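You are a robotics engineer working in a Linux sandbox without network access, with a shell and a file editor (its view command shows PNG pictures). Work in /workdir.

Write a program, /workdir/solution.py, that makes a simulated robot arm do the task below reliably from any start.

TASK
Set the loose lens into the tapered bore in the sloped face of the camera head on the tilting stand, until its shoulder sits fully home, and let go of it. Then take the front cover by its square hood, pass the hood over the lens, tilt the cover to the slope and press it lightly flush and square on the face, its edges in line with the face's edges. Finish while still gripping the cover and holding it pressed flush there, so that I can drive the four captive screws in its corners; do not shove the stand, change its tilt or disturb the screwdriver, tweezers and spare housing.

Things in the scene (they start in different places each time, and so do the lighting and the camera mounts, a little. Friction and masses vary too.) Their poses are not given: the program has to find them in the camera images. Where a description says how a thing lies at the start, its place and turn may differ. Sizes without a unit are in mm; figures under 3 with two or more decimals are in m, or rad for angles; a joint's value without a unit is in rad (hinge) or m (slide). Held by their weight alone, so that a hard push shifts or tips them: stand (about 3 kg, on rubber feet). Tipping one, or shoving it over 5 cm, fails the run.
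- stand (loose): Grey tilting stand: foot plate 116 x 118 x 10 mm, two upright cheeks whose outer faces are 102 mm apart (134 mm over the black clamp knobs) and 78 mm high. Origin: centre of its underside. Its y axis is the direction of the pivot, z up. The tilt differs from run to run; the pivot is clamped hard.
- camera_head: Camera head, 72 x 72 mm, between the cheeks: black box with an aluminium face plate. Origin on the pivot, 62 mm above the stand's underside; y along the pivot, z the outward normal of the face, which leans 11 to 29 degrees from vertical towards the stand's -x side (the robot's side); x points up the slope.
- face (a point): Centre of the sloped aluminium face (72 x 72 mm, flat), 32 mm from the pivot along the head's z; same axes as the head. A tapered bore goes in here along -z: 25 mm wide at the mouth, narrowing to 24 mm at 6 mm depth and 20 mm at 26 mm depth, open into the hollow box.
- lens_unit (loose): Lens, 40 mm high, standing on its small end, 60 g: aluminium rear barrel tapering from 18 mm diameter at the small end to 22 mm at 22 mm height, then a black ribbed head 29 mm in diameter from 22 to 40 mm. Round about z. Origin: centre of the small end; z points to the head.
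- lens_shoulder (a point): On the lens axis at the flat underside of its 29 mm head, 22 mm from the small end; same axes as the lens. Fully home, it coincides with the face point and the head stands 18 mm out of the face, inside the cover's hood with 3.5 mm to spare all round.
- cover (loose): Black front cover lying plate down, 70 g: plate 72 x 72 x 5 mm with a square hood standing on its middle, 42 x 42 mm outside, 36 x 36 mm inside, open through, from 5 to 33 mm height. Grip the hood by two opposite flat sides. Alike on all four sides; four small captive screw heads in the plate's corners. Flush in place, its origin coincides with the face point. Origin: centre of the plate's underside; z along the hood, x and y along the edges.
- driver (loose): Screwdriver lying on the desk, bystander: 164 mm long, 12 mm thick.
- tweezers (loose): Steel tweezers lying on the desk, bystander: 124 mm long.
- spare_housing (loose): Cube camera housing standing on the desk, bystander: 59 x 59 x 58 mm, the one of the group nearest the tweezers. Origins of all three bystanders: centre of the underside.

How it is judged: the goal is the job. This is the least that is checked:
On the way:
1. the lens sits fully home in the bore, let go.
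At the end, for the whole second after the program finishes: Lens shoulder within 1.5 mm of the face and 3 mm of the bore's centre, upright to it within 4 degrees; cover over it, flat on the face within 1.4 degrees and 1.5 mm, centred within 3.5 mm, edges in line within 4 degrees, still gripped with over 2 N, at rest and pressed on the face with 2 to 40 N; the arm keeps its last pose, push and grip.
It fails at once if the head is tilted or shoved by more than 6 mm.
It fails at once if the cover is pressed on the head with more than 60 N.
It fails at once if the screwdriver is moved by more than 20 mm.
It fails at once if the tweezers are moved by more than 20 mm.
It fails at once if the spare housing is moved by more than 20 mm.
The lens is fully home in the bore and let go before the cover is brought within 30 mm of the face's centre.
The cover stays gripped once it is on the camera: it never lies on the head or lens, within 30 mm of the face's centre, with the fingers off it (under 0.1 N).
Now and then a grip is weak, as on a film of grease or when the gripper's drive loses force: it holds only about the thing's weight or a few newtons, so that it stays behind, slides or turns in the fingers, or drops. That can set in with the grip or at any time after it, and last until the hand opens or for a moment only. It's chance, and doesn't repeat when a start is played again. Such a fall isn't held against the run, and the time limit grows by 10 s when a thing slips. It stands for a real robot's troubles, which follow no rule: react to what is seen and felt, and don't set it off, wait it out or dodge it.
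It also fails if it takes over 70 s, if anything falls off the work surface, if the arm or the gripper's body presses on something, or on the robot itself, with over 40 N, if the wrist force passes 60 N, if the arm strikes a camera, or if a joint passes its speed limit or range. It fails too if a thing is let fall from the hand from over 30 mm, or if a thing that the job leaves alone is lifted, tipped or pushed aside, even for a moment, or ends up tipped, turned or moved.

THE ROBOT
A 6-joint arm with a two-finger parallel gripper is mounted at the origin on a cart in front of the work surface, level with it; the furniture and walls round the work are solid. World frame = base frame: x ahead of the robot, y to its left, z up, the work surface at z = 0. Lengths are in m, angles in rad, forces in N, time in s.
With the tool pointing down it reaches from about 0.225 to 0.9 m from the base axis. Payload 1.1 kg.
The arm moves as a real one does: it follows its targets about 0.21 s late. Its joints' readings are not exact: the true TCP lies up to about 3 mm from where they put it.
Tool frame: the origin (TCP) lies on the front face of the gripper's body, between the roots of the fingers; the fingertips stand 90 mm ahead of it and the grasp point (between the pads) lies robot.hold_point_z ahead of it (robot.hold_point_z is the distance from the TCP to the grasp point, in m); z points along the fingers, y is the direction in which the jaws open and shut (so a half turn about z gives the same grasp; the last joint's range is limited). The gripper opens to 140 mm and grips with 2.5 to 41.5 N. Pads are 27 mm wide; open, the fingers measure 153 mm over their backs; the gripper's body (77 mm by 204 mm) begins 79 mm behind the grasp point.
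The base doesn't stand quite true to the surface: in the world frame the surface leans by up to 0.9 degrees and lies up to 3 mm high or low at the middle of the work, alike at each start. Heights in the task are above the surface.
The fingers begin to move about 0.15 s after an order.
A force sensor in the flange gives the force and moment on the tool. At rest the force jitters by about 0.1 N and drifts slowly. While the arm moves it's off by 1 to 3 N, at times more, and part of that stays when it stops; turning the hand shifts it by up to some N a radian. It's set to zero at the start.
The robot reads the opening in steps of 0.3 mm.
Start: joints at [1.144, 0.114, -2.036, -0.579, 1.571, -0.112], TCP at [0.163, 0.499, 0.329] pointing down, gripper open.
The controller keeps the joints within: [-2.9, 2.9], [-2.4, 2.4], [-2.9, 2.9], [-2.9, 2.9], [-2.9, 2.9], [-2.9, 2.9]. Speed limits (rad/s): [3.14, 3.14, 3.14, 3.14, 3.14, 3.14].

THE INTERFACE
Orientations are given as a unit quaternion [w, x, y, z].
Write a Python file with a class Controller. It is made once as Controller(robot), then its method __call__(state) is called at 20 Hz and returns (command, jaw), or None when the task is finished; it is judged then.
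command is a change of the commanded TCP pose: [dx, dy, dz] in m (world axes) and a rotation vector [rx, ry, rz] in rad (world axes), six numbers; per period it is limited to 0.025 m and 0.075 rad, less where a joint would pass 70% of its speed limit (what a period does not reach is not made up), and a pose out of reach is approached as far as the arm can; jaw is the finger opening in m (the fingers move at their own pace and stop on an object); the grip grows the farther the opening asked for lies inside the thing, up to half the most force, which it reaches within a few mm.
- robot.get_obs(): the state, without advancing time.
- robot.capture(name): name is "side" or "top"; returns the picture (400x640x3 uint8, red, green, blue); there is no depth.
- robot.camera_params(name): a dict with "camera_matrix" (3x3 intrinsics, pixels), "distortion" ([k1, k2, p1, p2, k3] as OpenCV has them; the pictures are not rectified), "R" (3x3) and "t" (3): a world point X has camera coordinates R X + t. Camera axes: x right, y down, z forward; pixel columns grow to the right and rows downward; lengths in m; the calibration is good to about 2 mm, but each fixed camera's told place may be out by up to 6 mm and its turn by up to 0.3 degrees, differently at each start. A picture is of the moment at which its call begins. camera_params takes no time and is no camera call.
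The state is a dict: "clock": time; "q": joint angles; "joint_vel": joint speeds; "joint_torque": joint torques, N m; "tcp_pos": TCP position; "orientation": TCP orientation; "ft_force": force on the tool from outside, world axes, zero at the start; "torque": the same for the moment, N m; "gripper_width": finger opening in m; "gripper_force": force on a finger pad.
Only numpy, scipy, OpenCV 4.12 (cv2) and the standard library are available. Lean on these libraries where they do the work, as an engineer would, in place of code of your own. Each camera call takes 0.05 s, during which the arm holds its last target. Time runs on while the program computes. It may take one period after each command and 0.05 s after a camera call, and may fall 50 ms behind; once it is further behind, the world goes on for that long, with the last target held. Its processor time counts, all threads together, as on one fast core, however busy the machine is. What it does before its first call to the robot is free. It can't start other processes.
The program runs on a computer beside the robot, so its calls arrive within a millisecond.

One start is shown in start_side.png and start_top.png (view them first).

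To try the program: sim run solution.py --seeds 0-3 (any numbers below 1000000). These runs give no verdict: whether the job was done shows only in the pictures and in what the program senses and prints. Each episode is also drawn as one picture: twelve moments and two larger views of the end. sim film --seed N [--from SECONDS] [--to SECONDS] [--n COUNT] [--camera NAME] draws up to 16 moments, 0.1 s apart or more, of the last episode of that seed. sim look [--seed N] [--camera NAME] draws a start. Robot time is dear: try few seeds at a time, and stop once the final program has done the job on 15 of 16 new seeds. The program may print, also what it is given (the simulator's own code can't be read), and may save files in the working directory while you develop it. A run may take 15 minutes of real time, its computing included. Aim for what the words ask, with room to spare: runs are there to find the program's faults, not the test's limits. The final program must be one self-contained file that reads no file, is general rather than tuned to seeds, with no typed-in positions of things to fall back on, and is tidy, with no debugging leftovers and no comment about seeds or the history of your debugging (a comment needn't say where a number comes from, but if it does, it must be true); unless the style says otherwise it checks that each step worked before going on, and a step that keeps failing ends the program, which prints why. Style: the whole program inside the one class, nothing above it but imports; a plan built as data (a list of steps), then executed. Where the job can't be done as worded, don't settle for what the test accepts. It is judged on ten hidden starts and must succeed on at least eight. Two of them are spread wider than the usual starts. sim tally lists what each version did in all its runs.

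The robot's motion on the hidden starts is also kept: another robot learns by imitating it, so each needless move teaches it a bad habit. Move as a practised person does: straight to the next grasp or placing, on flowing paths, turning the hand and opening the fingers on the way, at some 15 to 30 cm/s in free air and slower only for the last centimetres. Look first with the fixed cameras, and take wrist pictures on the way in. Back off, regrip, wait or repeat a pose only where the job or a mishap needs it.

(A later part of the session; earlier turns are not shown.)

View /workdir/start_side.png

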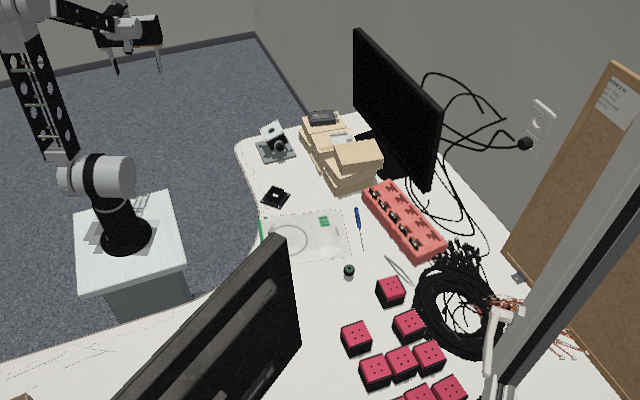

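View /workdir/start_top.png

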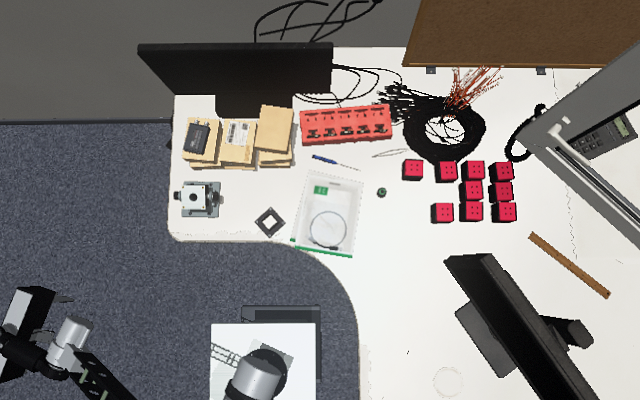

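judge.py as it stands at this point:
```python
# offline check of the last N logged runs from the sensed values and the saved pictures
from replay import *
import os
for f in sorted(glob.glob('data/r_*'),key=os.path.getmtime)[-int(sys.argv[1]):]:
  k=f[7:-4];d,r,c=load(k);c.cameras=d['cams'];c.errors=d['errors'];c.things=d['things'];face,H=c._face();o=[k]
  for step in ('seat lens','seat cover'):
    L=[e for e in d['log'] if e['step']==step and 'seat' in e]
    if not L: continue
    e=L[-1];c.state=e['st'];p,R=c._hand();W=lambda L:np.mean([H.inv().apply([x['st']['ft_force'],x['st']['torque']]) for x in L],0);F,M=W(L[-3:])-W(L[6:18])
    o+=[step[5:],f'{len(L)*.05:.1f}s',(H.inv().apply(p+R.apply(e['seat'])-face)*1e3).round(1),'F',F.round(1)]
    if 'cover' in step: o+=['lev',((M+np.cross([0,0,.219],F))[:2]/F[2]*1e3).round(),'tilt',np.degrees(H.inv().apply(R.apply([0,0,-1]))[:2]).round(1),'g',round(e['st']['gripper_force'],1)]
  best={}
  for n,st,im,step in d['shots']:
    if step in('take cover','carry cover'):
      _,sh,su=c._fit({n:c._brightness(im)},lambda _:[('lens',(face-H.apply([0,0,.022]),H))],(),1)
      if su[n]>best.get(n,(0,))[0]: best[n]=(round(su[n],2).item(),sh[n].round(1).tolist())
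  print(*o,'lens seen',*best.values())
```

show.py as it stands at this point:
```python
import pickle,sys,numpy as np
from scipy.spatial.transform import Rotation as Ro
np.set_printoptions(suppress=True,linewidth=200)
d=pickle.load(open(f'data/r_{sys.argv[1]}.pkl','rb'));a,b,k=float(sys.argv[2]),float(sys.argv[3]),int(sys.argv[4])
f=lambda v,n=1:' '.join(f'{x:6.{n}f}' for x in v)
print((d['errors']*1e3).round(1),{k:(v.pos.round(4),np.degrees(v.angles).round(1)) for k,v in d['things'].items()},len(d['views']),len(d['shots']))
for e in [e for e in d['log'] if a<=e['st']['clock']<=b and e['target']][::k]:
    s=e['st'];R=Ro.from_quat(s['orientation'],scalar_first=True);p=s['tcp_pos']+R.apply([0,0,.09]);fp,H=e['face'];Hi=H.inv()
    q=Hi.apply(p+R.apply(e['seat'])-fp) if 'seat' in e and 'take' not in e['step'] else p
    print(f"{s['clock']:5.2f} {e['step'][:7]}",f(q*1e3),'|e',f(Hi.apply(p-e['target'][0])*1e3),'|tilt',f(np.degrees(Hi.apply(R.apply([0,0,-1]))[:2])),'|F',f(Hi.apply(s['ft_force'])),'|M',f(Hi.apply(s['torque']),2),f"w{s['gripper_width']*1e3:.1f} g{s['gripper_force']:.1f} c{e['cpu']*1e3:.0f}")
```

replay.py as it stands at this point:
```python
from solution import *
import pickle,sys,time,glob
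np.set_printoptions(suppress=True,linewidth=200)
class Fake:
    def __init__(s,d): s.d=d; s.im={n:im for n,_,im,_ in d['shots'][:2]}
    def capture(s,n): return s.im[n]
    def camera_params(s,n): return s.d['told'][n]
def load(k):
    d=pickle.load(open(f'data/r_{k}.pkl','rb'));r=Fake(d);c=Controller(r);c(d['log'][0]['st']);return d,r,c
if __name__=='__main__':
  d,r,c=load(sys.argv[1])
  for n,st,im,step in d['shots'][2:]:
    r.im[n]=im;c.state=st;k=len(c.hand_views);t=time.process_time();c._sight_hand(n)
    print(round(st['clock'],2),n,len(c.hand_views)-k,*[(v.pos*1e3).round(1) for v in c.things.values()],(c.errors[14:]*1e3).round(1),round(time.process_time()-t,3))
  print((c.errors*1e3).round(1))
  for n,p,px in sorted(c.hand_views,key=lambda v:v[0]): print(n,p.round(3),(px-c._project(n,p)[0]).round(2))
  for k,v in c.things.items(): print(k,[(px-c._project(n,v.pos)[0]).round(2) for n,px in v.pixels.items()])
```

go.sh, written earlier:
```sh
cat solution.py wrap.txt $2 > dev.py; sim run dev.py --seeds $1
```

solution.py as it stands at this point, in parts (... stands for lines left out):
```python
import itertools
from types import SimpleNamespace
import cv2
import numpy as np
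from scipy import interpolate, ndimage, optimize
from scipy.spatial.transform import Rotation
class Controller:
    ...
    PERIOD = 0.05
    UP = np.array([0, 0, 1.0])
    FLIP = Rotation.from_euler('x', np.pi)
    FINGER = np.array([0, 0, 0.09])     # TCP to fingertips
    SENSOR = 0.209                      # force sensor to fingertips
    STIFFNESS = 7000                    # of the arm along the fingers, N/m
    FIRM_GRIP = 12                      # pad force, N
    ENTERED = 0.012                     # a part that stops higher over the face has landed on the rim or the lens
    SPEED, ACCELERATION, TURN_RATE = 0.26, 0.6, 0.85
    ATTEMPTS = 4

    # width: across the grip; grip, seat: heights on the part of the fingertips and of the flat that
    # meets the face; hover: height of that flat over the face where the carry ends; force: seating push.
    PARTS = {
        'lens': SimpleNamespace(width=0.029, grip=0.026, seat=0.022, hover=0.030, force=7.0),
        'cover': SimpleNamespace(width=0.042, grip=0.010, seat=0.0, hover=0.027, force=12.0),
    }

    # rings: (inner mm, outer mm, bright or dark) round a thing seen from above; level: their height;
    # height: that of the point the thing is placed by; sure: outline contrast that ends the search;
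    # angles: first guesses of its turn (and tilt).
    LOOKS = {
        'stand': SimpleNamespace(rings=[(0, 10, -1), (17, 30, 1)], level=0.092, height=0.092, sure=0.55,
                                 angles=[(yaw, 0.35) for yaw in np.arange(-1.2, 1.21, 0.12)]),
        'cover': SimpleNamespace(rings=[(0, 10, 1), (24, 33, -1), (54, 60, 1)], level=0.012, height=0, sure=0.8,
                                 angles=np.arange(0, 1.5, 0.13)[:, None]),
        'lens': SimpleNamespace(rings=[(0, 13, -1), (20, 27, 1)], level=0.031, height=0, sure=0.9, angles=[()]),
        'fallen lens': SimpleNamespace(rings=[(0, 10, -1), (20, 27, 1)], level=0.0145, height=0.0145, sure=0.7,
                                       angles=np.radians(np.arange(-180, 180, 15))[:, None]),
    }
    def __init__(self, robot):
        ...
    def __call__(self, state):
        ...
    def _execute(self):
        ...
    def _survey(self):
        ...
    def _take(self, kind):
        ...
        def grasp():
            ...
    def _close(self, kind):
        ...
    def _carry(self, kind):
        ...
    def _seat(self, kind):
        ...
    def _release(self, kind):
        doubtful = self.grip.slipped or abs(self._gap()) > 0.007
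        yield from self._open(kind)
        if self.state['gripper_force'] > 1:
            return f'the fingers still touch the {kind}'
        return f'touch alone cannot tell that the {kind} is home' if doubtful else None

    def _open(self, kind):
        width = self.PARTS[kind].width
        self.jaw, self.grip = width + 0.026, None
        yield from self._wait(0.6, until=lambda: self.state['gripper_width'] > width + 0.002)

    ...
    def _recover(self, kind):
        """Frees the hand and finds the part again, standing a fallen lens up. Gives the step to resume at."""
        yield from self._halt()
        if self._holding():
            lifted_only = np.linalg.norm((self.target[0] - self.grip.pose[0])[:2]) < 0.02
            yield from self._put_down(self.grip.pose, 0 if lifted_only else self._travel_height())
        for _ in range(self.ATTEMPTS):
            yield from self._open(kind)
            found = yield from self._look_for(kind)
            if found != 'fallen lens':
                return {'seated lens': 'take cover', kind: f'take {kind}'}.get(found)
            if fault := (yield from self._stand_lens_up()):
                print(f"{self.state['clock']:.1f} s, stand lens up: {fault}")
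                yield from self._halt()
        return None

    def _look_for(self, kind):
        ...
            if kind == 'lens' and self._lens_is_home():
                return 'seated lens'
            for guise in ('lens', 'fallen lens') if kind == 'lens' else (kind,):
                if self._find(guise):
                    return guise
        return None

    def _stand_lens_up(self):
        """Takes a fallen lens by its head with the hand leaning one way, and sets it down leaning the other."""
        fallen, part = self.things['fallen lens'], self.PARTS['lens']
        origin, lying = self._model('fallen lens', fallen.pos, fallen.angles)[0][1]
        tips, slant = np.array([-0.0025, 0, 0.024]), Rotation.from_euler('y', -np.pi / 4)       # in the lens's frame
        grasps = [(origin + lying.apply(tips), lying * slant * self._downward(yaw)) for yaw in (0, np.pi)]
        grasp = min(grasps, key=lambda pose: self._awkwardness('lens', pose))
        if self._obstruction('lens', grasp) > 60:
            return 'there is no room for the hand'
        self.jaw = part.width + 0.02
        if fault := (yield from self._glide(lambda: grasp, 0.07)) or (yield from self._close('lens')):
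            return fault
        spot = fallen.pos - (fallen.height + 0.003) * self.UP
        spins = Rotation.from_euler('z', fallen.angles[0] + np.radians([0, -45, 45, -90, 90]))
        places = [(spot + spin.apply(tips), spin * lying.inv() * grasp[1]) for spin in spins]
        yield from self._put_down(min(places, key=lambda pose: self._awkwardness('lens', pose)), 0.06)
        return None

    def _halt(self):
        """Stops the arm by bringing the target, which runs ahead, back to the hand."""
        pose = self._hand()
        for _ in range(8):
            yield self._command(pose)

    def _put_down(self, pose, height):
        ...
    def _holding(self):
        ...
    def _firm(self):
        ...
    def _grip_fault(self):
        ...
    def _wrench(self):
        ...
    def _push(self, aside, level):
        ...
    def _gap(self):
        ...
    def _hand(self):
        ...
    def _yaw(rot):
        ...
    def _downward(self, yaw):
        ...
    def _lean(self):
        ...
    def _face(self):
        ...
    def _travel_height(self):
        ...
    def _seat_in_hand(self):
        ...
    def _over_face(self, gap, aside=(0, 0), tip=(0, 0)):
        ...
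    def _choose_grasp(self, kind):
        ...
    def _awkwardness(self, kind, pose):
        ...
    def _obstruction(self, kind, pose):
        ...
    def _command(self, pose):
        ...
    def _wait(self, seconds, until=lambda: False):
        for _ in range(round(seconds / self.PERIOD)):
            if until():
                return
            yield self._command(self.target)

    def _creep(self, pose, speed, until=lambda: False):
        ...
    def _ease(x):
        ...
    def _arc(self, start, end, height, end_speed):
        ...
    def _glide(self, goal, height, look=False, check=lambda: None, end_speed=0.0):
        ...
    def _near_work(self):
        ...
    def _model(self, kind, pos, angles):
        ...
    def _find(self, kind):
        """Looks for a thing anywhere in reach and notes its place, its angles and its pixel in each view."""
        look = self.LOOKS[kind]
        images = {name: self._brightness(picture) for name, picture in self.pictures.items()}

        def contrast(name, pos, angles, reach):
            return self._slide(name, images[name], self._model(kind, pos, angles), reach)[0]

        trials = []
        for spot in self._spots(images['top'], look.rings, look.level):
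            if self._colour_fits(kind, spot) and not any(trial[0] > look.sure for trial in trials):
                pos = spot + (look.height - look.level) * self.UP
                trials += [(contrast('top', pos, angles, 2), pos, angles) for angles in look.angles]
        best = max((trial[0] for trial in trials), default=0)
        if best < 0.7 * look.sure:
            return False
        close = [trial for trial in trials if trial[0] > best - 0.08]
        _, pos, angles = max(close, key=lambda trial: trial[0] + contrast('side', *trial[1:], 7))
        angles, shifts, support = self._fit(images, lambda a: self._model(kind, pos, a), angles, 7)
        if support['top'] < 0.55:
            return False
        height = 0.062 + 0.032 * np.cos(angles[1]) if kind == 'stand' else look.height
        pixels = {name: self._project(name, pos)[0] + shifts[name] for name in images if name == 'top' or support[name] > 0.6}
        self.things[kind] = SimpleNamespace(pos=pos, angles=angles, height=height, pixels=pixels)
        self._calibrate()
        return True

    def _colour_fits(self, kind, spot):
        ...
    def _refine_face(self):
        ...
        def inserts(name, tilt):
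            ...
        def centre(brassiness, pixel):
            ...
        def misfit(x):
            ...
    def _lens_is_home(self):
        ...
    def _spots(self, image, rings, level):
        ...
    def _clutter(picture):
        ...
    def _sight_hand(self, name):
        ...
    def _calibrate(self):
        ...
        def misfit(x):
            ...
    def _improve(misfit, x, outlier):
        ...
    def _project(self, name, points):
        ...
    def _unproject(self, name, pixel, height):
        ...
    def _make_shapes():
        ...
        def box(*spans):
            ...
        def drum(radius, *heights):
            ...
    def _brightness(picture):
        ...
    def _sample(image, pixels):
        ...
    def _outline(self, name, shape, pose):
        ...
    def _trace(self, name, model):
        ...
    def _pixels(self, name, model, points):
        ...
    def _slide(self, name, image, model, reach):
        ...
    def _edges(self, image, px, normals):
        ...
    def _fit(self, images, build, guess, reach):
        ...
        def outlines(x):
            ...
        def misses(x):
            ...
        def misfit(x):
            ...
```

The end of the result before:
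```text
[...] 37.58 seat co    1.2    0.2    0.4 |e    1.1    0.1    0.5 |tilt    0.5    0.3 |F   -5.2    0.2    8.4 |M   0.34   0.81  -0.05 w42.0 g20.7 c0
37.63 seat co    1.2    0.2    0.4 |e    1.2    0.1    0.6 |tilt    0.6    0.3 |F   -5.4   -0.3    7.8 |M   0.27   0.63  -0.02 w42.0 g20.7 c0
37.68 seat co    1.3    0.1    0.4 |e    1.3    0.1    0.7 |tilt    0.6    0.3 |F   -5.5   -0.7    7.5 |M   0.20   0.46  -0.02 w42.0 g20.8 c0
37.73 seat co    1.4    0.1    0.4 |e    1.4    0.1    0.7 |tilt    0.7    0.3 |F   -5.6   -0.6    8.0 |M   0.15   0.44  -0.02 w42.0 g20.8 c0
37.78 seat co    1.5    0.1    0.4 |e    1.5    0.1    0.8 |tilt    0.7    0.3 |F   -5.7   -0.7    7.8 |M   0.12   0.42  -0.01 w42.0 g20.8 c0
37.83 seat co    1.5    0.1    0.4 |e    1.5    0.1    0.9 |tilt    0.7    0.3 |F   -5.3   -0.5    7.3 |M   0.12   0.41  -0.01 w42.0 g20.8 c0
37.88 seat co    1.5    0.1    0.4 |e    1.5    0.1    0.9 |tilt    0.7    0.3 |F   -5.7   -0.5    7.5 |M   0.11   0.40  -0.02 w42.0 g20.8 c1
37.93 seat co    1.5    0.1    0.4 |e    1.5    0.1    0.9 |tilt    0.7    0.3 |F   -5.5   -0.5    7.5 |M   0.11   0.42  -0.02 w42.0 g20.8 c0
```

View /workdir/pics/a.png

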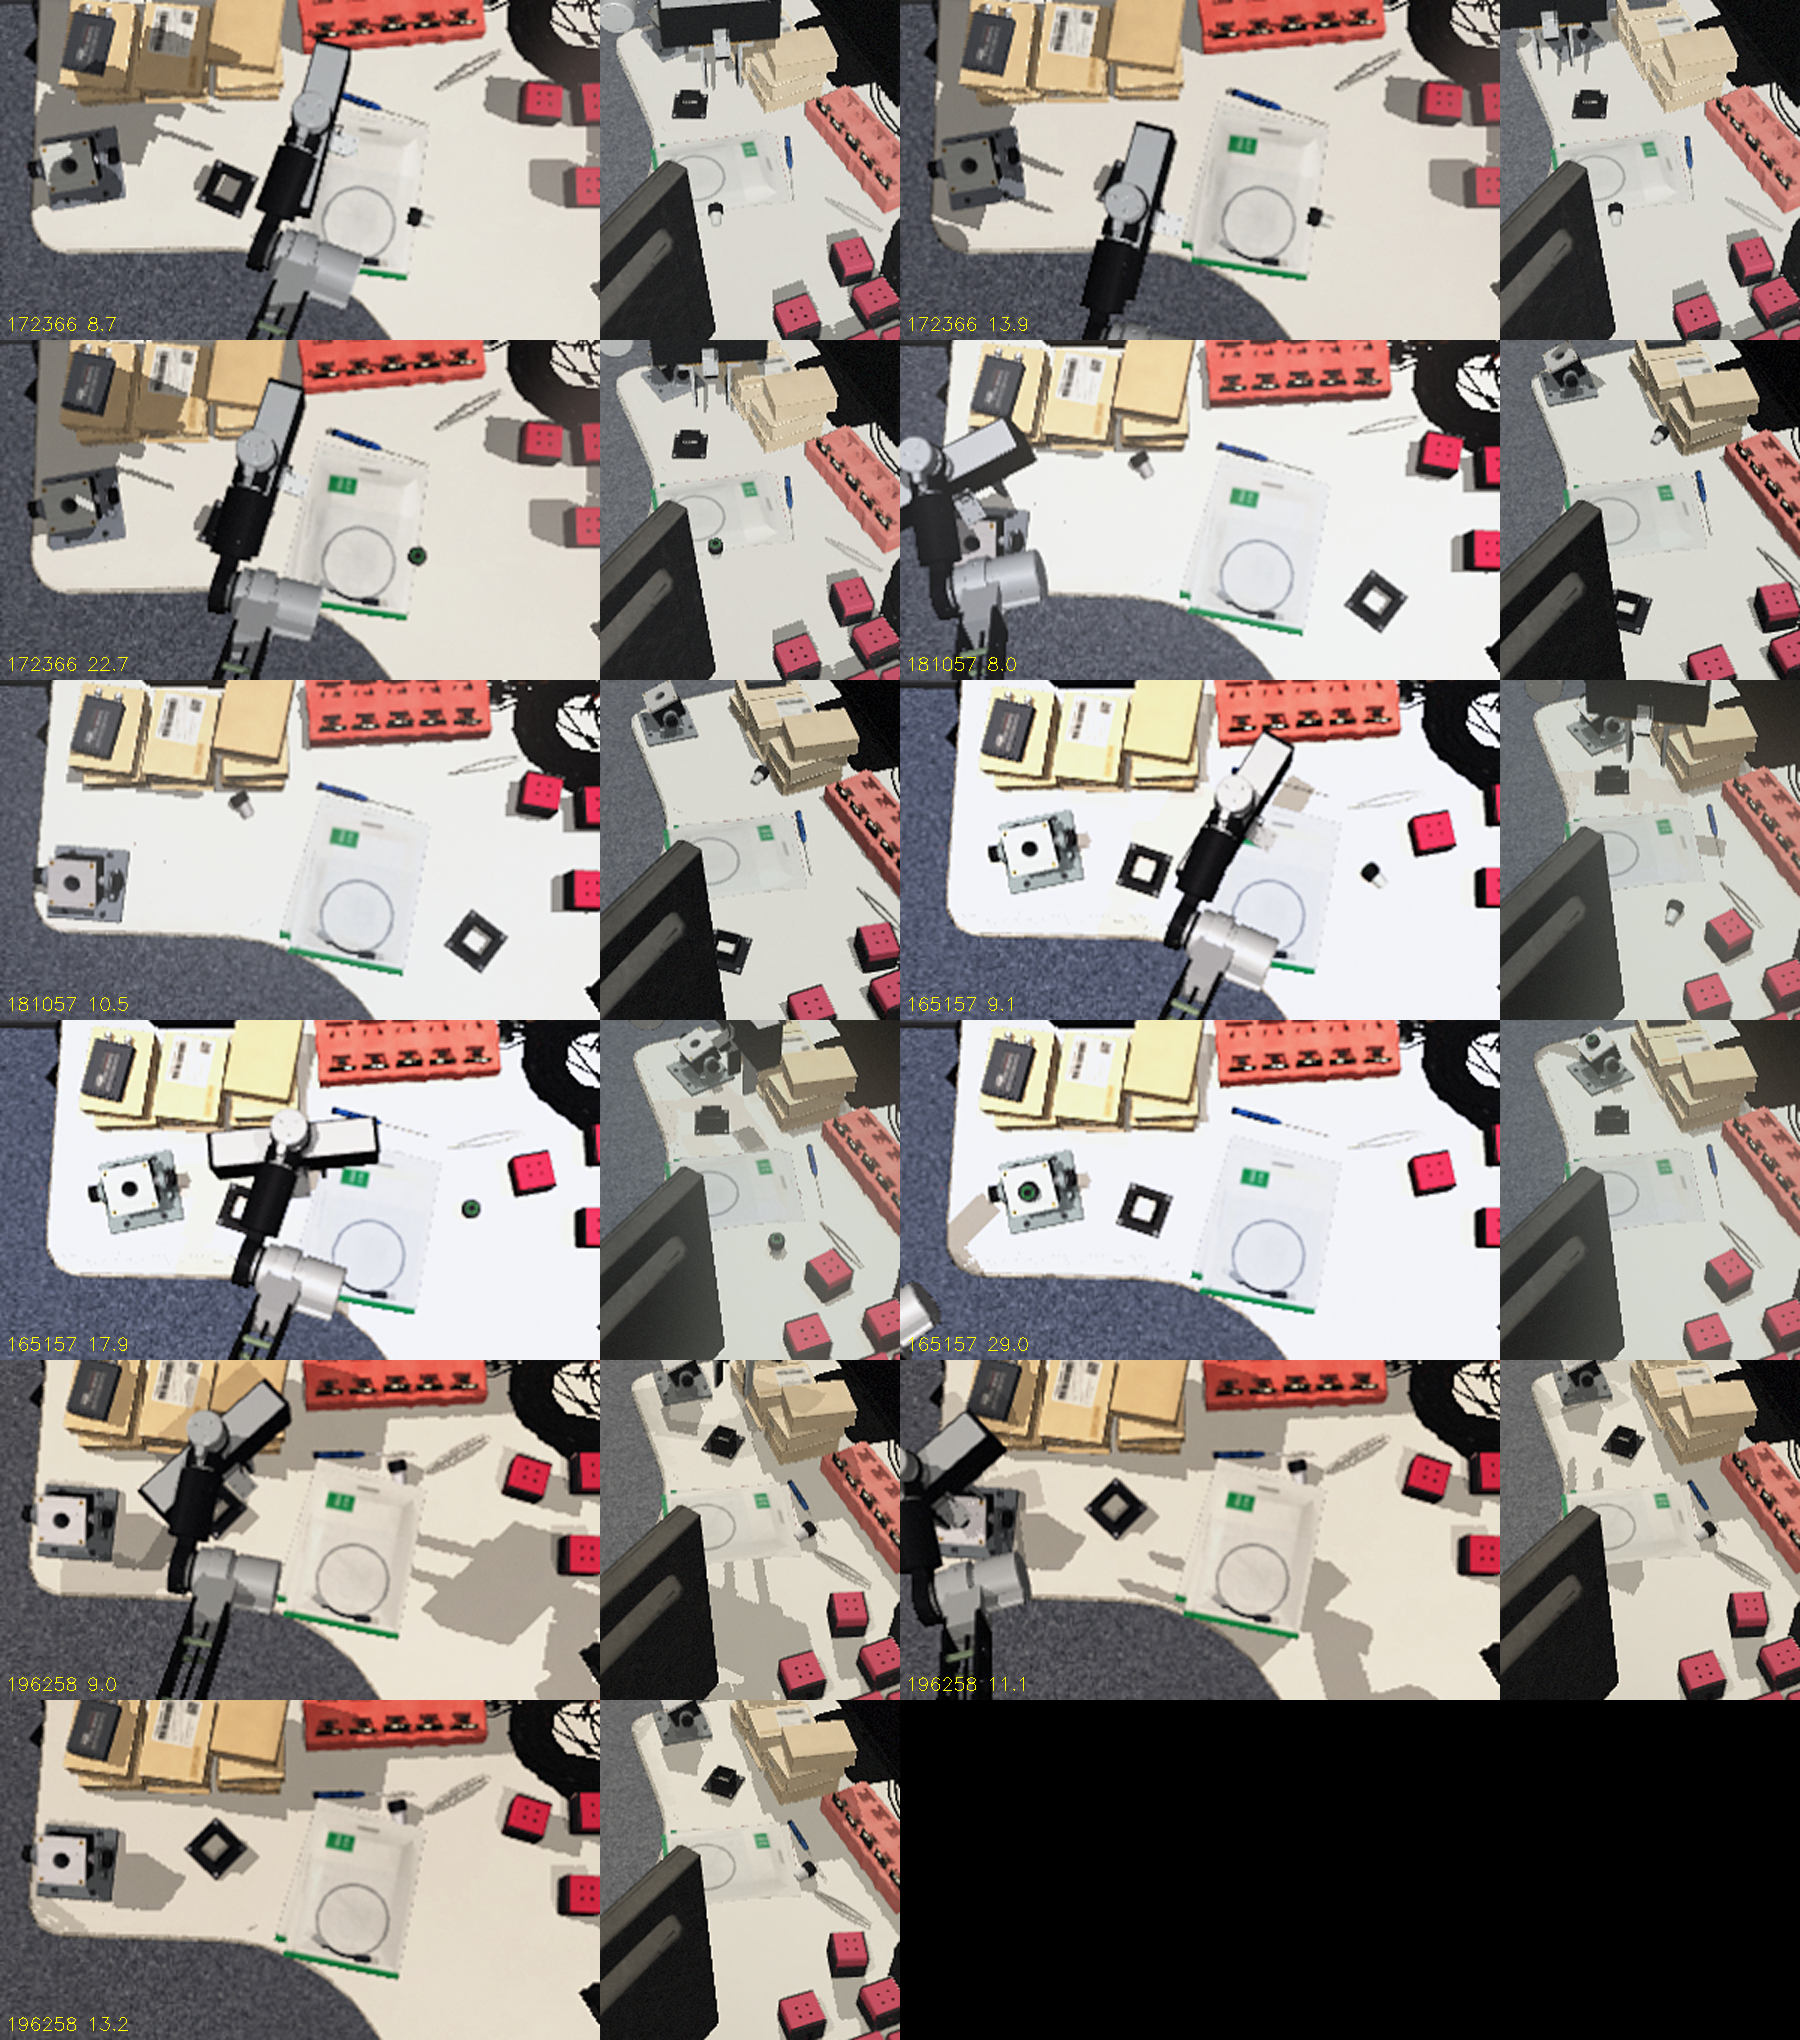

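```bash
cd /workdir; python3 - <<'E'
s=open('solution.py').read()
s=s.replace("best < 0.7 * look.sure","best < 0.8 * look.sure").replace("sure=0.7,","sure=0.6,").replace("grip=0.026,","grip=0.0265,")
s=s.replace('''        yield from self._open(kind)
        if self.state['gripper_force'] > 1:
            return f'the fingers still touch the {kind}'
''','''        if not (yield from self._open(kind)):
            return 'the fingers do not open'
''')
s=s.replace("        yield from self._wait(0.6, until=lambda: self.state['gripper_width'] > width + 0.002)","        return (yield from self._wait(0.8, until=lambda: self.state['gripper_width'] > width + 0.002))")
s=s.replace('''        for _ in range(round(seconds / self.PERIOD)):
            if until():
                return
            yield self._command(self.target)
''','''        """Holds the target for a time at most; tells whether the condition came true."""
        for _ in range(round(seconds / self.PERIOD)):
            if until():
                return True
            yield self._command(self.target)
        return False
''')
s=s.replace('''            if fault := (yield from self._stand_lens_up()):
''','''            grasp = self._fallen_grasp()
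            if self._obstruction('lens', grasp) > 60:
                break
            if fault := (yield from self._stand_lens_up(grasp)):
''')
a=s.index("    def _stand_lens_up(");b=s.index("    def _halt(")
s=s[:a]+'''    def _fallen_grasp(self):
        """Hand pose across the head of the fallen lens, leaning 45 degrees towards its front."""
        fallen = self.things['fallen lens']
        origin, lying = self._model('fallen lens', fallen.pos, fallen.angles)[0][1]
        tips, slant = origin + lying.apply([-0.003, 0, 0.024]), lying * Rotation.from_euler('y', -np.pi / 4)
        return min(((tips, slant * self._downward(yaw)) for yaw in (0, np.pi)),
                   key=lambda pose: self._awkwardness('lens', pose))

    def _stand_lens_up(self, grasp):
        """Takes the fallen lens with the hand leaning one way and sets it on its small end leaning the other."""
        fallen = self.things['fallen lens']
        origin, lying = self._model('fallen lens', fallen.pos, fallen.angles)[0][1]
        self.jaw = self.PARTS['lens'].width + 0.02
        if fault := (yield from self._glide(lambda: grasp, 0.07)) or (yield from self._close('lens')):
            return fault
        spot = fallen.pos - (fallen.height + 0.003) * self.UP
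        swings = Rotation.from_euler('z', fallen.angles[0] + np.radians([0, -45, 45, -90, 90])) * lying.inv()
        places = [(spot + swing.apply(grasp[0] - origin), swing * grasp[1]) for swing in swings]
        yield from self._put_down(min(places, key=lambda pose: self._awkwardness('lens', pose)), 0.06)
        return None

'''+s[b:]
open('solution.py','w').write(s)
t=open('ends.py').read()
a=t.index("  o=[]");b=t.index("while len")
t=t[:a]+'''  _,sh,su=c._fit({'side':I['side']},lambda a:[('cover',(face,H))],(),1)
  p=c._project('side',face)[0];J=np.array([c._project('side',face+H.apply(e*1e-3))[0]-p for e in np.eye(3)[:2]]).T
  print(k,'cover vs face in side view, mm',np.linalg.solve(J,sh['side']+p-c.things['stand'].pixels['side']).round(1),round(su['side'],2),'by joints',(H.inv().apply(hp+hR.apply(d['log'][-1].get('seat',np.zeros(3)))-face)*1e3).round(1))
'''+t[b:]
open('ends.py','w').write(t)
E
cat > miss.txt <<'E'
    def _over_face(s, gap, aside=(0, 0), tip=(0, 0)):
        a = s.told['top']['t'][0] * 1e4
        return super()._over_face(gap, np.array(aside) + .006 * np.array([np.cos(a), np.sin(a)]), tip)
    def _push(s, aside, level):
        r = yield from super()._push(aside, level)
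        a = s.told['top']['t'][0] * 1e4
        print(s.state['clock'], 'err', np.round([6*np.cos(a), 6*np.sin(a)], 1), 'aside', (aside*1e3).round(1), 'gap', round(s._gap()*1e3, 1), 'cop', r is not None and (r*1e3).round())
        return r
E
cat > weak.txt <<'E'
    def _firm(s):
        s.done = getattr(s, 'done', set())
        if s.step.startswith('carry') and s._hand()[0][2] > .13 and s.step not in s.done:
            s.done.add(s.step); return False
        return super()._firm()
E
sed "s/carry lens/carry cover/;s/j = .033/j = .047/;s/> .075/> .1/" drop.txt > dropc.txt
(bash go.sh 27-28 miss.txt; python3 judge.py 2; bash go.sh 29 weak.txt; bash go.sh 30 dropc.txt) | grep -v -e printed -e drawn; python3 ends.py 12
```

```text
seed 27: ran (49.27 s, 0.17 s of it while the program computed)
  peaks (forces smoothed over 0.04 s; joint_speed as a share of its limit): {'wrist_N': 25.34, 'joint_speed': 0.39}
    10.7167 err [-5.  -3.3] aside [0. 0.] gap 21.5 cop [1. 7.]
    12.2167 err [-5.  -3.3] aside [-0.6 -2.9] gap 21.6 cop [-2. 21.]
    13.6667 err [-5.  -3.3] aside [-0.3 -5.9] gap 21.7 cop [3. 8.]
    15.9167 err [-5.  -3.3] aside [-1.2 -8.8] gap 21.8 cop [14.  1.]
    16.4 s, seat lens: the lens does not go home
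    31.5167 err [-5.  -3.3] aside [0. 0.] gap 22.2 cop [6. 4.]
    33.5167 err [-5.  -3.3] aside [-2.5 -1.7] gap 22.3 cop [-11. -14.]
    35.5667 err [-5.  -3.3] aside [-0.7  0.7] gap 22.2 cop [-12.  -6.]
    40.2667 err [-5.  -3.3] aside [2. 2.] gap 0.4 cop [  8. -10.]
    47.8667 err [-5.  -3.3] aside [0. 0.] gap -0.2 cop [-21.  11.]
    Holding the cover flush over the lens, gripped with 21 N.
    log 191893
seed 28: ran (24.05 s, 0.1 s of it while the program computed)
  peaks (forces smoothed over 0.04 s; joint_speed as a share of its limit): {'wrist_N': 13.71, 'joint_speed': 0.21}
    6.75 err [-4.2  4.3] aside [0. 0.] gap 21.6 cop [-3.  2.]
    9.25 err [-4.2  4.3] aside [ 2.5 -1.7] gap -0.0 cop [ 4. 17.]
    22.65 err [-4.2  4.3] aside [0. 0.] gap -10.0 cop [  9. -32.]
    Holding the cover flush over the lens, gripped with 26 N.
    log 163756
2 run
163756 lens 3.5s [-0.6  2.4  0.2] F [ 0.3 -3.8  4.5] cover 6.0s [ -2.2   4.4 -10. ] F [-1.4  1.3 11.1] lev [-29.  -7.] tilt [-1.5 -0.3] g 25.8 lens seen (1.0, [-0.5, -0.3]) (1.0, [-0.2, 0.7])
191893 lens 17.8s [-1.1 -0.7  0.2] F [1.4 2.8 1.9] cover 2.7s [-4.5 -2.8 -0.2] F [-2.1 -0.3 12.7] lev [ 5. 24.] tilt [-0.5 -0.2] g 20.7 lens seen (0.81, [-0.6, 0.3]) (1.0, [0.2, 0.9])
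seed 29: ran (36.2 s, 0.15 s of it while the program computed)
  peaks (forces smoothed over 0.04 s; joint_speed as a share of its limit): {'wrist_N': 10.86, 'joint_speed': 0.31}
    4.9 s, carry lens: the grip on the lens is weak
    21.0 s, carry cover: the grip on the cover is weak
    Holding the cover flush over the lens, gripped with 21 N.
    log 159014
1 run
seed 30: ran (25.44 s, 0.59 s of it while the program computed)
  peaks (forces smoothed over 0.04 s; joint_speed as a share of its limit): {'wrist_N': 12.18, 'joint_speed': 0.36}
    13.4 s, carry cover: the cover is askew in the fingers
    Holding the cover flush over the lens, gripped with 21 N.
    log 167507
1 run
145246 cover vs face in side view, mm [2.1 4.5] 0.75 by joints [2.1 1.3 1.9]
186963 cover vs face in side view, mm [2.7 4.1] 0.9 by joints [2.1 1.  5.2]
143031 cover vs face in side view, mm [1.  0.9] 0.94 by joints [2.  0.3 0.5]
159961 cover vs face in side view, mm [-0.4  1.7] 0.96 by joints [-0.2  0.1  1. ]
181057 cover vs face in side view, mm [-4.3  4.1] 0.05 by joints [-239.9  257.9  246.6]
196258 cover vs face in side view, mm [-6.8  9. ] 0.06 by joints [-292.3  269.7  213.2]
172366 cover vs face in side view, mm [-4.  -4.2] 0.71 by joints [1.5 0.1 0.4]
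165157 cover vs face in side view, mm [0.1 0.4] 0.81 by joints [ 1.1  0.3 -0.2]
163756 cover vs face in side view, mm [-4.   5.9] 0.85 by joints [ -2.2   4.4 -10. ]
191893 cover vs face in side view, mm [-5.6 -2.4] 0.8 by joints [-4.5 -2.8 -0.1]
159014 cover vs face in side view, mm [1.5 0.2] 0.95 by joints [1.4 1.2 0.8]
167507 cover vs face in side view, mm [ 0.3 -0.3] 0.97 by joints [ 1.6  0.3 -1.7]
```

```bash
cd /workdir; python3 show.py 163756 17.4 23 5 | cut -c1-150; cat > lag.py <<'E'
from replay import *
A={'top':[],'side':[]}
for f in glob.glob('data/r_*'):
  d=pickle.load(open(f,'rb'))
  if len(d['views'])<20: continue
  c=Controller(Fake(d));c.cameras=d['cams'];t=np.array([e['st']['clock'] for e in d['log']]);P=np.array([e['st']['tcp_pos']+Rotation.from_quat(e['st']['orientation'],scalar_first=True).apply([0,0,-.07]) for e in d['log']])
  V=np.gradient(P,t,axis=0);Ac=np.gradient(ndimage.gaussian_filter1d(V,1.5,axis=0),t,axis=0);R=[]
  for n,p,px in d['views']:
    i=np.linalg.norm(P-p,axis=1).argmin();u=c._project(n,p)[0];J=np.array([c._project(n,p+e*1e-3)[0]-u for e in np.eye(3)]).T*1e3
    r=np.c_[J@V[i],J@Ac[i],J@np.tanh(V[i]/.02),px-u];A[n].append(r);R.append(r)
  R=np.vstack(R);print(f[7:-4],'%.1f ms'%(1e3*np.linalg.lstsq(R[:,:1],R[:,3])[0][0]),R[:,3].std().round(2),end=' | ')
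for n in A:
  for ax in(0,1):
    R=np.array(A[n])[:,ax];x=np.linalg.lstsq(R[:,:3],R[:,3])[0];print('\n',n,ax,(x*1e3).round(2),R[:,3].std().round(3),(R[:,3]-R[:,:3]@x).std().round(3),end='')
E
python3 lag.py; echo; python3 show.py 191893 9.4 10.8 1 | cut -c1-150
```

```text
[-0.5 -2.7 -1.4 -3.6  0.3 -1.4  0.3 -0.7 -0.7  2.5 -1.4  0.1  2.1 -1.2  0.5  0.   6.1] {'stand': (array([0.5047, 0.2328, 0.0955]), array([-4.4, 11.3])
17.40 seat co   -3.8    4.8   15.9 |e    0.4    0.5    5.4 |tilt   -0.0   -0.1 |F   -2.3   -0.8   -0.1 |M  -0.03   0.08  -0.04 w41.8 g20.7 c0
17.65 seat co   -4.6    5.0   10.1 |e   -0.4    0.7    4.8 |tilt    0.0   -0.0 |F   -2.2   -1.0    0.3 |M  -0.02   0.08  -0.03 w41.8 g20.7 c0
17.90 seat co   -4.7    4.8    4.8 |e   -0.5    0.5    3.2 |tilt    0.0   -0.0 |F   -2.5   -0.4   -0.0 |M  -0.03   0.09  -0.05 w41.8 g20.7 c0
18.15 seat co   -4.6    4.5    1.2 |e   -0.4    0.2    1.8 |tilt    0.0   -0.0 |F   -1.8   -0.2    0.2 |M  -0.03   0.10  -0.04 w41.8 g20.7 c0
18.40 seat co   -4.1    4.6   -0.7 |e    0.1    0.2    0.9 |tilt   -0.0   -0.1 |F   -2.2   -0.6    2.7 |M   0.02   0.04  -0.04 w42.0 g20.8 c0
18.65 seat co   -4.3    4.6   -1.9 |e   -0.1    0.2    0.4 |tilt    0.0   -0.1 |F   -1.7   -0.1    2.1 |M   0.05   0.04  -0.04 w42.0 g20.8 c0
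18.90 seat co   -4.4    4.6   -2.7 |e   -0.2    0.3    0.2 |tilt    0.0   -0.1 |F   -2.1   -0.5    2.0 |M   0.08   0.05  -0.03 w42.0 g20.8 c0
19.15 seat co   -4.4    4.6   -3.5 |e   -0.2    0.2    0.2 |tilt    0.0   -0.1 |F   -2.2    0.1    2.2 |M   0.12   0.07  -0.04 w42.0 g20.8 c0
19.40 seat co   -4.5    4.5   -4.2 |e   -0.3    0.2    0.1 |tilt    0.0   -0.1 |F   -2.5   -0.0    2.7 |M   0.14   0.03  -0.04 w42.0 g20.7 c0
19.65 seat co   -4.6    4.5   -5.0 |e   -0.4    0.2    0.1 |tilt    0.0   -0.0 |F   -2.4   -0.2    2.5 |M   0.17   0.04  -0.05 w42.0 g20.7 c0
19.90 seat co   -4.6    4.5   -5.7 |e   -0.4    0.2    0.1 |tilt    0.0   -0.0 |F   -2.2   -0.2    2.4 |M   0.18   0.06  -0.04 w42.0 g20.8 c0
20.15 seat co   -4.6    4.4   -6.4 |e   -0.4    0.1    0.1 |tilt    0.0   -0.0 |F   -2.1    0.4    1.9 |M   0.17   0.06  -0.04 w42.0 g20.7 c0
20.40 seat co   -4.6    4.4   -7.1 |e   -0.4    0.1    0.1 |tilt    0.0   -0.0 |F   -2.4    0.3    2.4 |M   0.17   0.08  -0.05 w42.0 g20.8 c0
20.65 seat co   -4.6    4.4   -7.8 |e   -0.4    0.1    0.1 |tilt    0.0   -0.0 |F   -2.3   -0.3    2.0 |M   0.16   0.06  -0.05 w42.0 g20.7 c1
20.90 seat co   -4.6    4.4   -8.5 |e   -0.4    0.1    0.1 |tilt    0.0   -0.0 |F   -1.9   -0.2    2.4 |M   0.18   0.06  -0.03 w42.0 g20.8 c0
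21.15 seat co   -4.6    4.4   -9.2 |e   -0.4    0.1    0.1 |tilt    0.0   -0.0 |F   -2.2   -0.1    2.4 |M   0.17   0.06  -0.04 w42.0 g20.7 c0
21.40 seat co   -4.5    4.4   -9.8 |e   -0.3    0.1    0.1 |tilt    0.0   -0.0 |F   -3.5   -0.7    4.5 |M   0.07   0.21  -0.03 w42.0 g21.9 c0
21.65 seat co   -4.0    4.6   -9.9 |e    0.3    0.3    0.4 |tilt   -0.1   -0.1 |F   -4.2   -0.9    7.6 |M  -0.01   0.35  -0.03 w42.0 g23.7 c0
21.90 seat co   -3.5    4.6   -9.9 |e    0.8    0.3    0.6 |tilt   -0.4   -0.2 |F   -4.6   -0.6    8.9 |M  -0.16   0.35  -0.04 w42.0 g24.6 c0
22.15 seat co   -2.8    4.4  -10.0 |e    1.4    0.1    0.8 |tilt   -0.8   -0.3 |F   -4.3    1.2    9.2 |M   0.03   0.30  -0.05 w42.0 g24.7 c1
22.40 seat co   -2.4    4.4  -10.0 |e    1.8    0.1    1.0 |tilt   -1.3   -0.3 |F   -4.0    0.8    9.9 |M  -0.01   0.30  -0.05 w42.0 g25.2 c0
22.65 seat co   -2.2    4.4  -10.0 |e    2.0    0.1    1.0 |tilt   -1.5   -0.3 |F   -4.1    0.8   11.0 |M  -0.07   0.36  -0.03 w42.0 g25.8 c1
151981 0.5 ms 0.17 | 172366 0.0 ms 0.11 | 159961 -8.9 ms 0.43 | 141841 0.1 ms 0.11 | 148128 -10.6 ms 0.61 | 145246 -0.6 ms 0.13 | 165157 0.5 ms 0.15 | 157566 0.3 ms 0.13 | 148946 0.3 ms 0.19 | 167507 -6.6 ms 0.44 | 140750 -4.4 ms 0.3 | 155003 -0.1 ms 0.16 | 181508 -0.4 ms 0.22 | 153205 0.5 ms 0.15 | 152652 0.1 ms 0.14 | 143031 0.2 ms 0.11 | 178762 -0.1 ms 0.13 | 141419 -0.1 ms 0.1 | 159014 -7.2 ms 0.47 | 143662 -2.5 ms 0.22 | 186963 0.2 ms 0.1 | 191893 -0.2 ms 0.13 | 149366 -9.5 ms 0.52 | 163756 0.1 ms 0.08 | 
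 top 0 [-1.22  0.01 -0.12] 0.332 0.3
 top 1 [-0.39 -0.17  0.05] 0.185 0.184
 side 0 [-0.47 -0.36  0.02] 0.196 0.195
 side 1 [-2.48 -0.13  0.01] 0.289 0.25
[-1.6  0.7 -2.3  0.7 -6.  -0.1 -0.3  0.8  0.2  5.9 -0.2  1.1 -0.4  0.3  1.5  0.5  6.1] {'stand': (array([0.4872, 0.2136, 0.0939]), array([ 3.7, 26.9])
 9.42 seat le   -5.2   -3.4   25.2 |e   -0.1   -0.2    5.1 |tilt    0.0   -0.0 |F    1.3    1.1    1.4 |M   0.03   0.33  -0.00 w27.8 g20.8 c0
 9.47 seat le   -5.2   -3.3   24.1 |e   -0.1   -0.0    5.1 |tilt    0.0   -0.0 |F    1.4    1.2    1.6 |M   0.04   0.33   0.00 w27.8 g20.8 c0
 9.52 seat le   -5.2   -3.1   23.0 |e   -0.2    0.1    5.1 |tilt    0.0   -0.0 |F    1.4    0.8    1.4 |M   0.03   0.33   0.00 w27.8 g20.8 c1
 9.57 seat le   -5.2   -3.0   21.9 |e   -0.2    0.3    5.1 |tilt    0.0   -0.0 |F    0.8    1.0    1.1 |M   0.04   0.35   0.00 w27.8 g20.8 c0
 9.62 seat le   -4.9   -2.5   21.4 |e    0.2    0.7   -1.1 |tilt   -0.1   -0.1 |F   -2.8    1.4   15.1 |M   0.15   1.27  -0.02 w27.8 g20.8 c0
 9.67 seat le   -4.7   -2.1   21.1 |e    0.5    1.2   -1.6 |tilt   -0.2   -0.2 |F   -3.6    2.6   22.6 |M   0.26   1.60  -0.02 w27.8 g20.8 c0
 9.72 seat le   -4.6   -1.7   20.9 |e    0.6    1.6   -2.0 |tilt   -0.3   -0.3 |F   -3.8    2.8   25.1 |M   0.27   1.64  -0.03 w27.8 g20.8 c0
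 9.77 seat le   -4.6   -1.6   21.0 |e    0.7    1.7   -2.1 |tilt   -0.3   -0.3 |F   -3.7    1.3   19.3 |M   0.09   1.55  -0.02 w27.8 g20.8 c0
 9.82 seat le   -4.7   -1.7   21.2 |e    0.6    1.5   -1.9 |tilt   -0.2   -0.2 |F   -3.0    1.4   13.4 |M   0.03   1.28  -0.00 w27.8 g20.8 c0
 9.87 seat le   -4.6   -2.0   21.5 |e    0.7    1.2   -1.6 |tilt   -0.2   -0.2 |F   -1.1    0.9    7.2 |M  -0.04   0.80  -0.00 w27.8 g20.8 c0
 9.92 seat le   -4.6   -2.2   21.7 |e    0.8    1.0   -1.3 |tilt   -0.2   -0.1 |F    0.6    0.6    3.2 |M  -0.06   0.44   0.01 w27.8 g20.8 c0
 9.97 seat le   -4.6   -2.3   21.8 |e    0.7    1.0   -0.1 |tilt   -0.1   -0.1 |F    0.9    0.9    1.9 |M   0.00   0.35   0.00 w27.8 g20.8 c0
10.02 seat le   -4.7   -2.3   21.9 |e    0.7    0.9    1.0 |tilt   -0.1   -0.1 |F    0.9    1.4    0.9 |M   0.04   0.35   0.00 w27.8 g20.8 c0
10.07 seat le   -4.9   -2.4   21.9 |e    0.5    0.9    2.2 |tilt   -0.1   -0.1 |F    1.0    1.5    0.9 |M   0.05   0.36  -0.00 w27.8 g20.8 c0
10.12 seat le   -5.0   -2.4   21.9 |e    0.3    0.9    3.3 |tilt   -0.0   -0.1 |F    0.8    1.1    1.0 |M   0.04   0.34   0.00 w27.8 g20.8 c0
10.17 seat le   -5.1   -2.4   21.7 |e    0.3    0.9    0.7 |tilt   -0.0   -0.1 |F    1.2    0.9    3.9 |M   0.06   0.28  -0.00 w27.8 g20.8 c0
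10.22 seat le   -5.0   -2.3   21.6 |e    0.4    1.0    0.5 |tilt   -0.1   -0.1 |F    0.2    1.4    8.6 |M   0.11   0.59   0.00 w27.8 g20.8 c0
10.27 seat le   -4.9   -2.1   21.4 |e    0.4    1.2    0.2 |tilt   -0.2   -0.2 |F   -0.8    1.8   14.4 |M   0.16   0.78  -0.00 w27.8 g20.8 c0
10.32 seat le   -4.9   -2.0   21.3 |e    0.5    1.2    0.1 |tilt   -0.2   -0.2 |F   -0.8    1.4   14.0 |M   0.15   0.83  -0.00 w27.8 g20.8 c0
10.37 seat le   -4.9   -2.0   21.3 |e    0.5    1.2   -0.0 |tilt   -0.2   -0.2 |F   -1.2    1.4   14.4 |M   0.13   0.85  -0.01 w27.8 g20.8 c0
10.42 seat le   -4.9   -2.0   21.3 |e    0.5    1.2   -0.1 |tilt   -0.2   -0.2 |F   -1.3    1.6   13.6 |M   0.15   0.86  -0.02 w27.8 g20.8 c1
10.47 seat le   -4.9   -2.0   21.4 |e    0.5    1.2   -0.1 |tilt   -0.2   -0.2 |F   -1.5    1.5   12.8 |M   0.13   0.92  -0.01 w27.8 g20.8 c1
10.52 seat le   -4.9   -2.0   21.4 |e    0.5    1.2   -0.1 |tilt   -0.2   -0.2 |F   -1.6    1.5   11.9 |M   0.11   0.91  -0.00 w27.8 g20.8 c0
10.57 seat le   -4.9   -2.1   21.4 |e    0.5    1.2   -0.1 |tilt   -0.2   -0.2 |F   -1.0    1.5   11.3 |M   0.10   0.84  -0.02 w27.8 g20.8 c0
10.62 seat le   -4.9   -2.1   21.5 |e    0.5    1.2   -0.1 |tilt   -0.2   -0.2 |F   -1.2    1.1   10.4 |M   0.08   0.80  -0.01 w27.8 g20.8 c0
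10.67 seat le   -4.9   -2.1   21.5 |e    0.5    1.2   -0.2 |tilt   -0.2   -0.2 |F   -0.9    1.1    9.9 |M   0.08   0.76  -0.02 w27.8 g20.8 c1
10.72 seat le   -4.9   -2.1   21.5 |e    0.4    1.2   -2.2 |tilt   -0.2   -0.2 |F   -0.8    1.2    9.7 |M   0.07   0.73   0.00 w27.8 g20.8 c1
10.77 seat le   -5.0   -2.1   21.5 |e    0.2    1.1   -4.3 |tilt   -0.2   -0.2 |F   -0.7    1.6    9.2 |M   0.06   0.69  -0.00 w27.8 g20.8 c0
```

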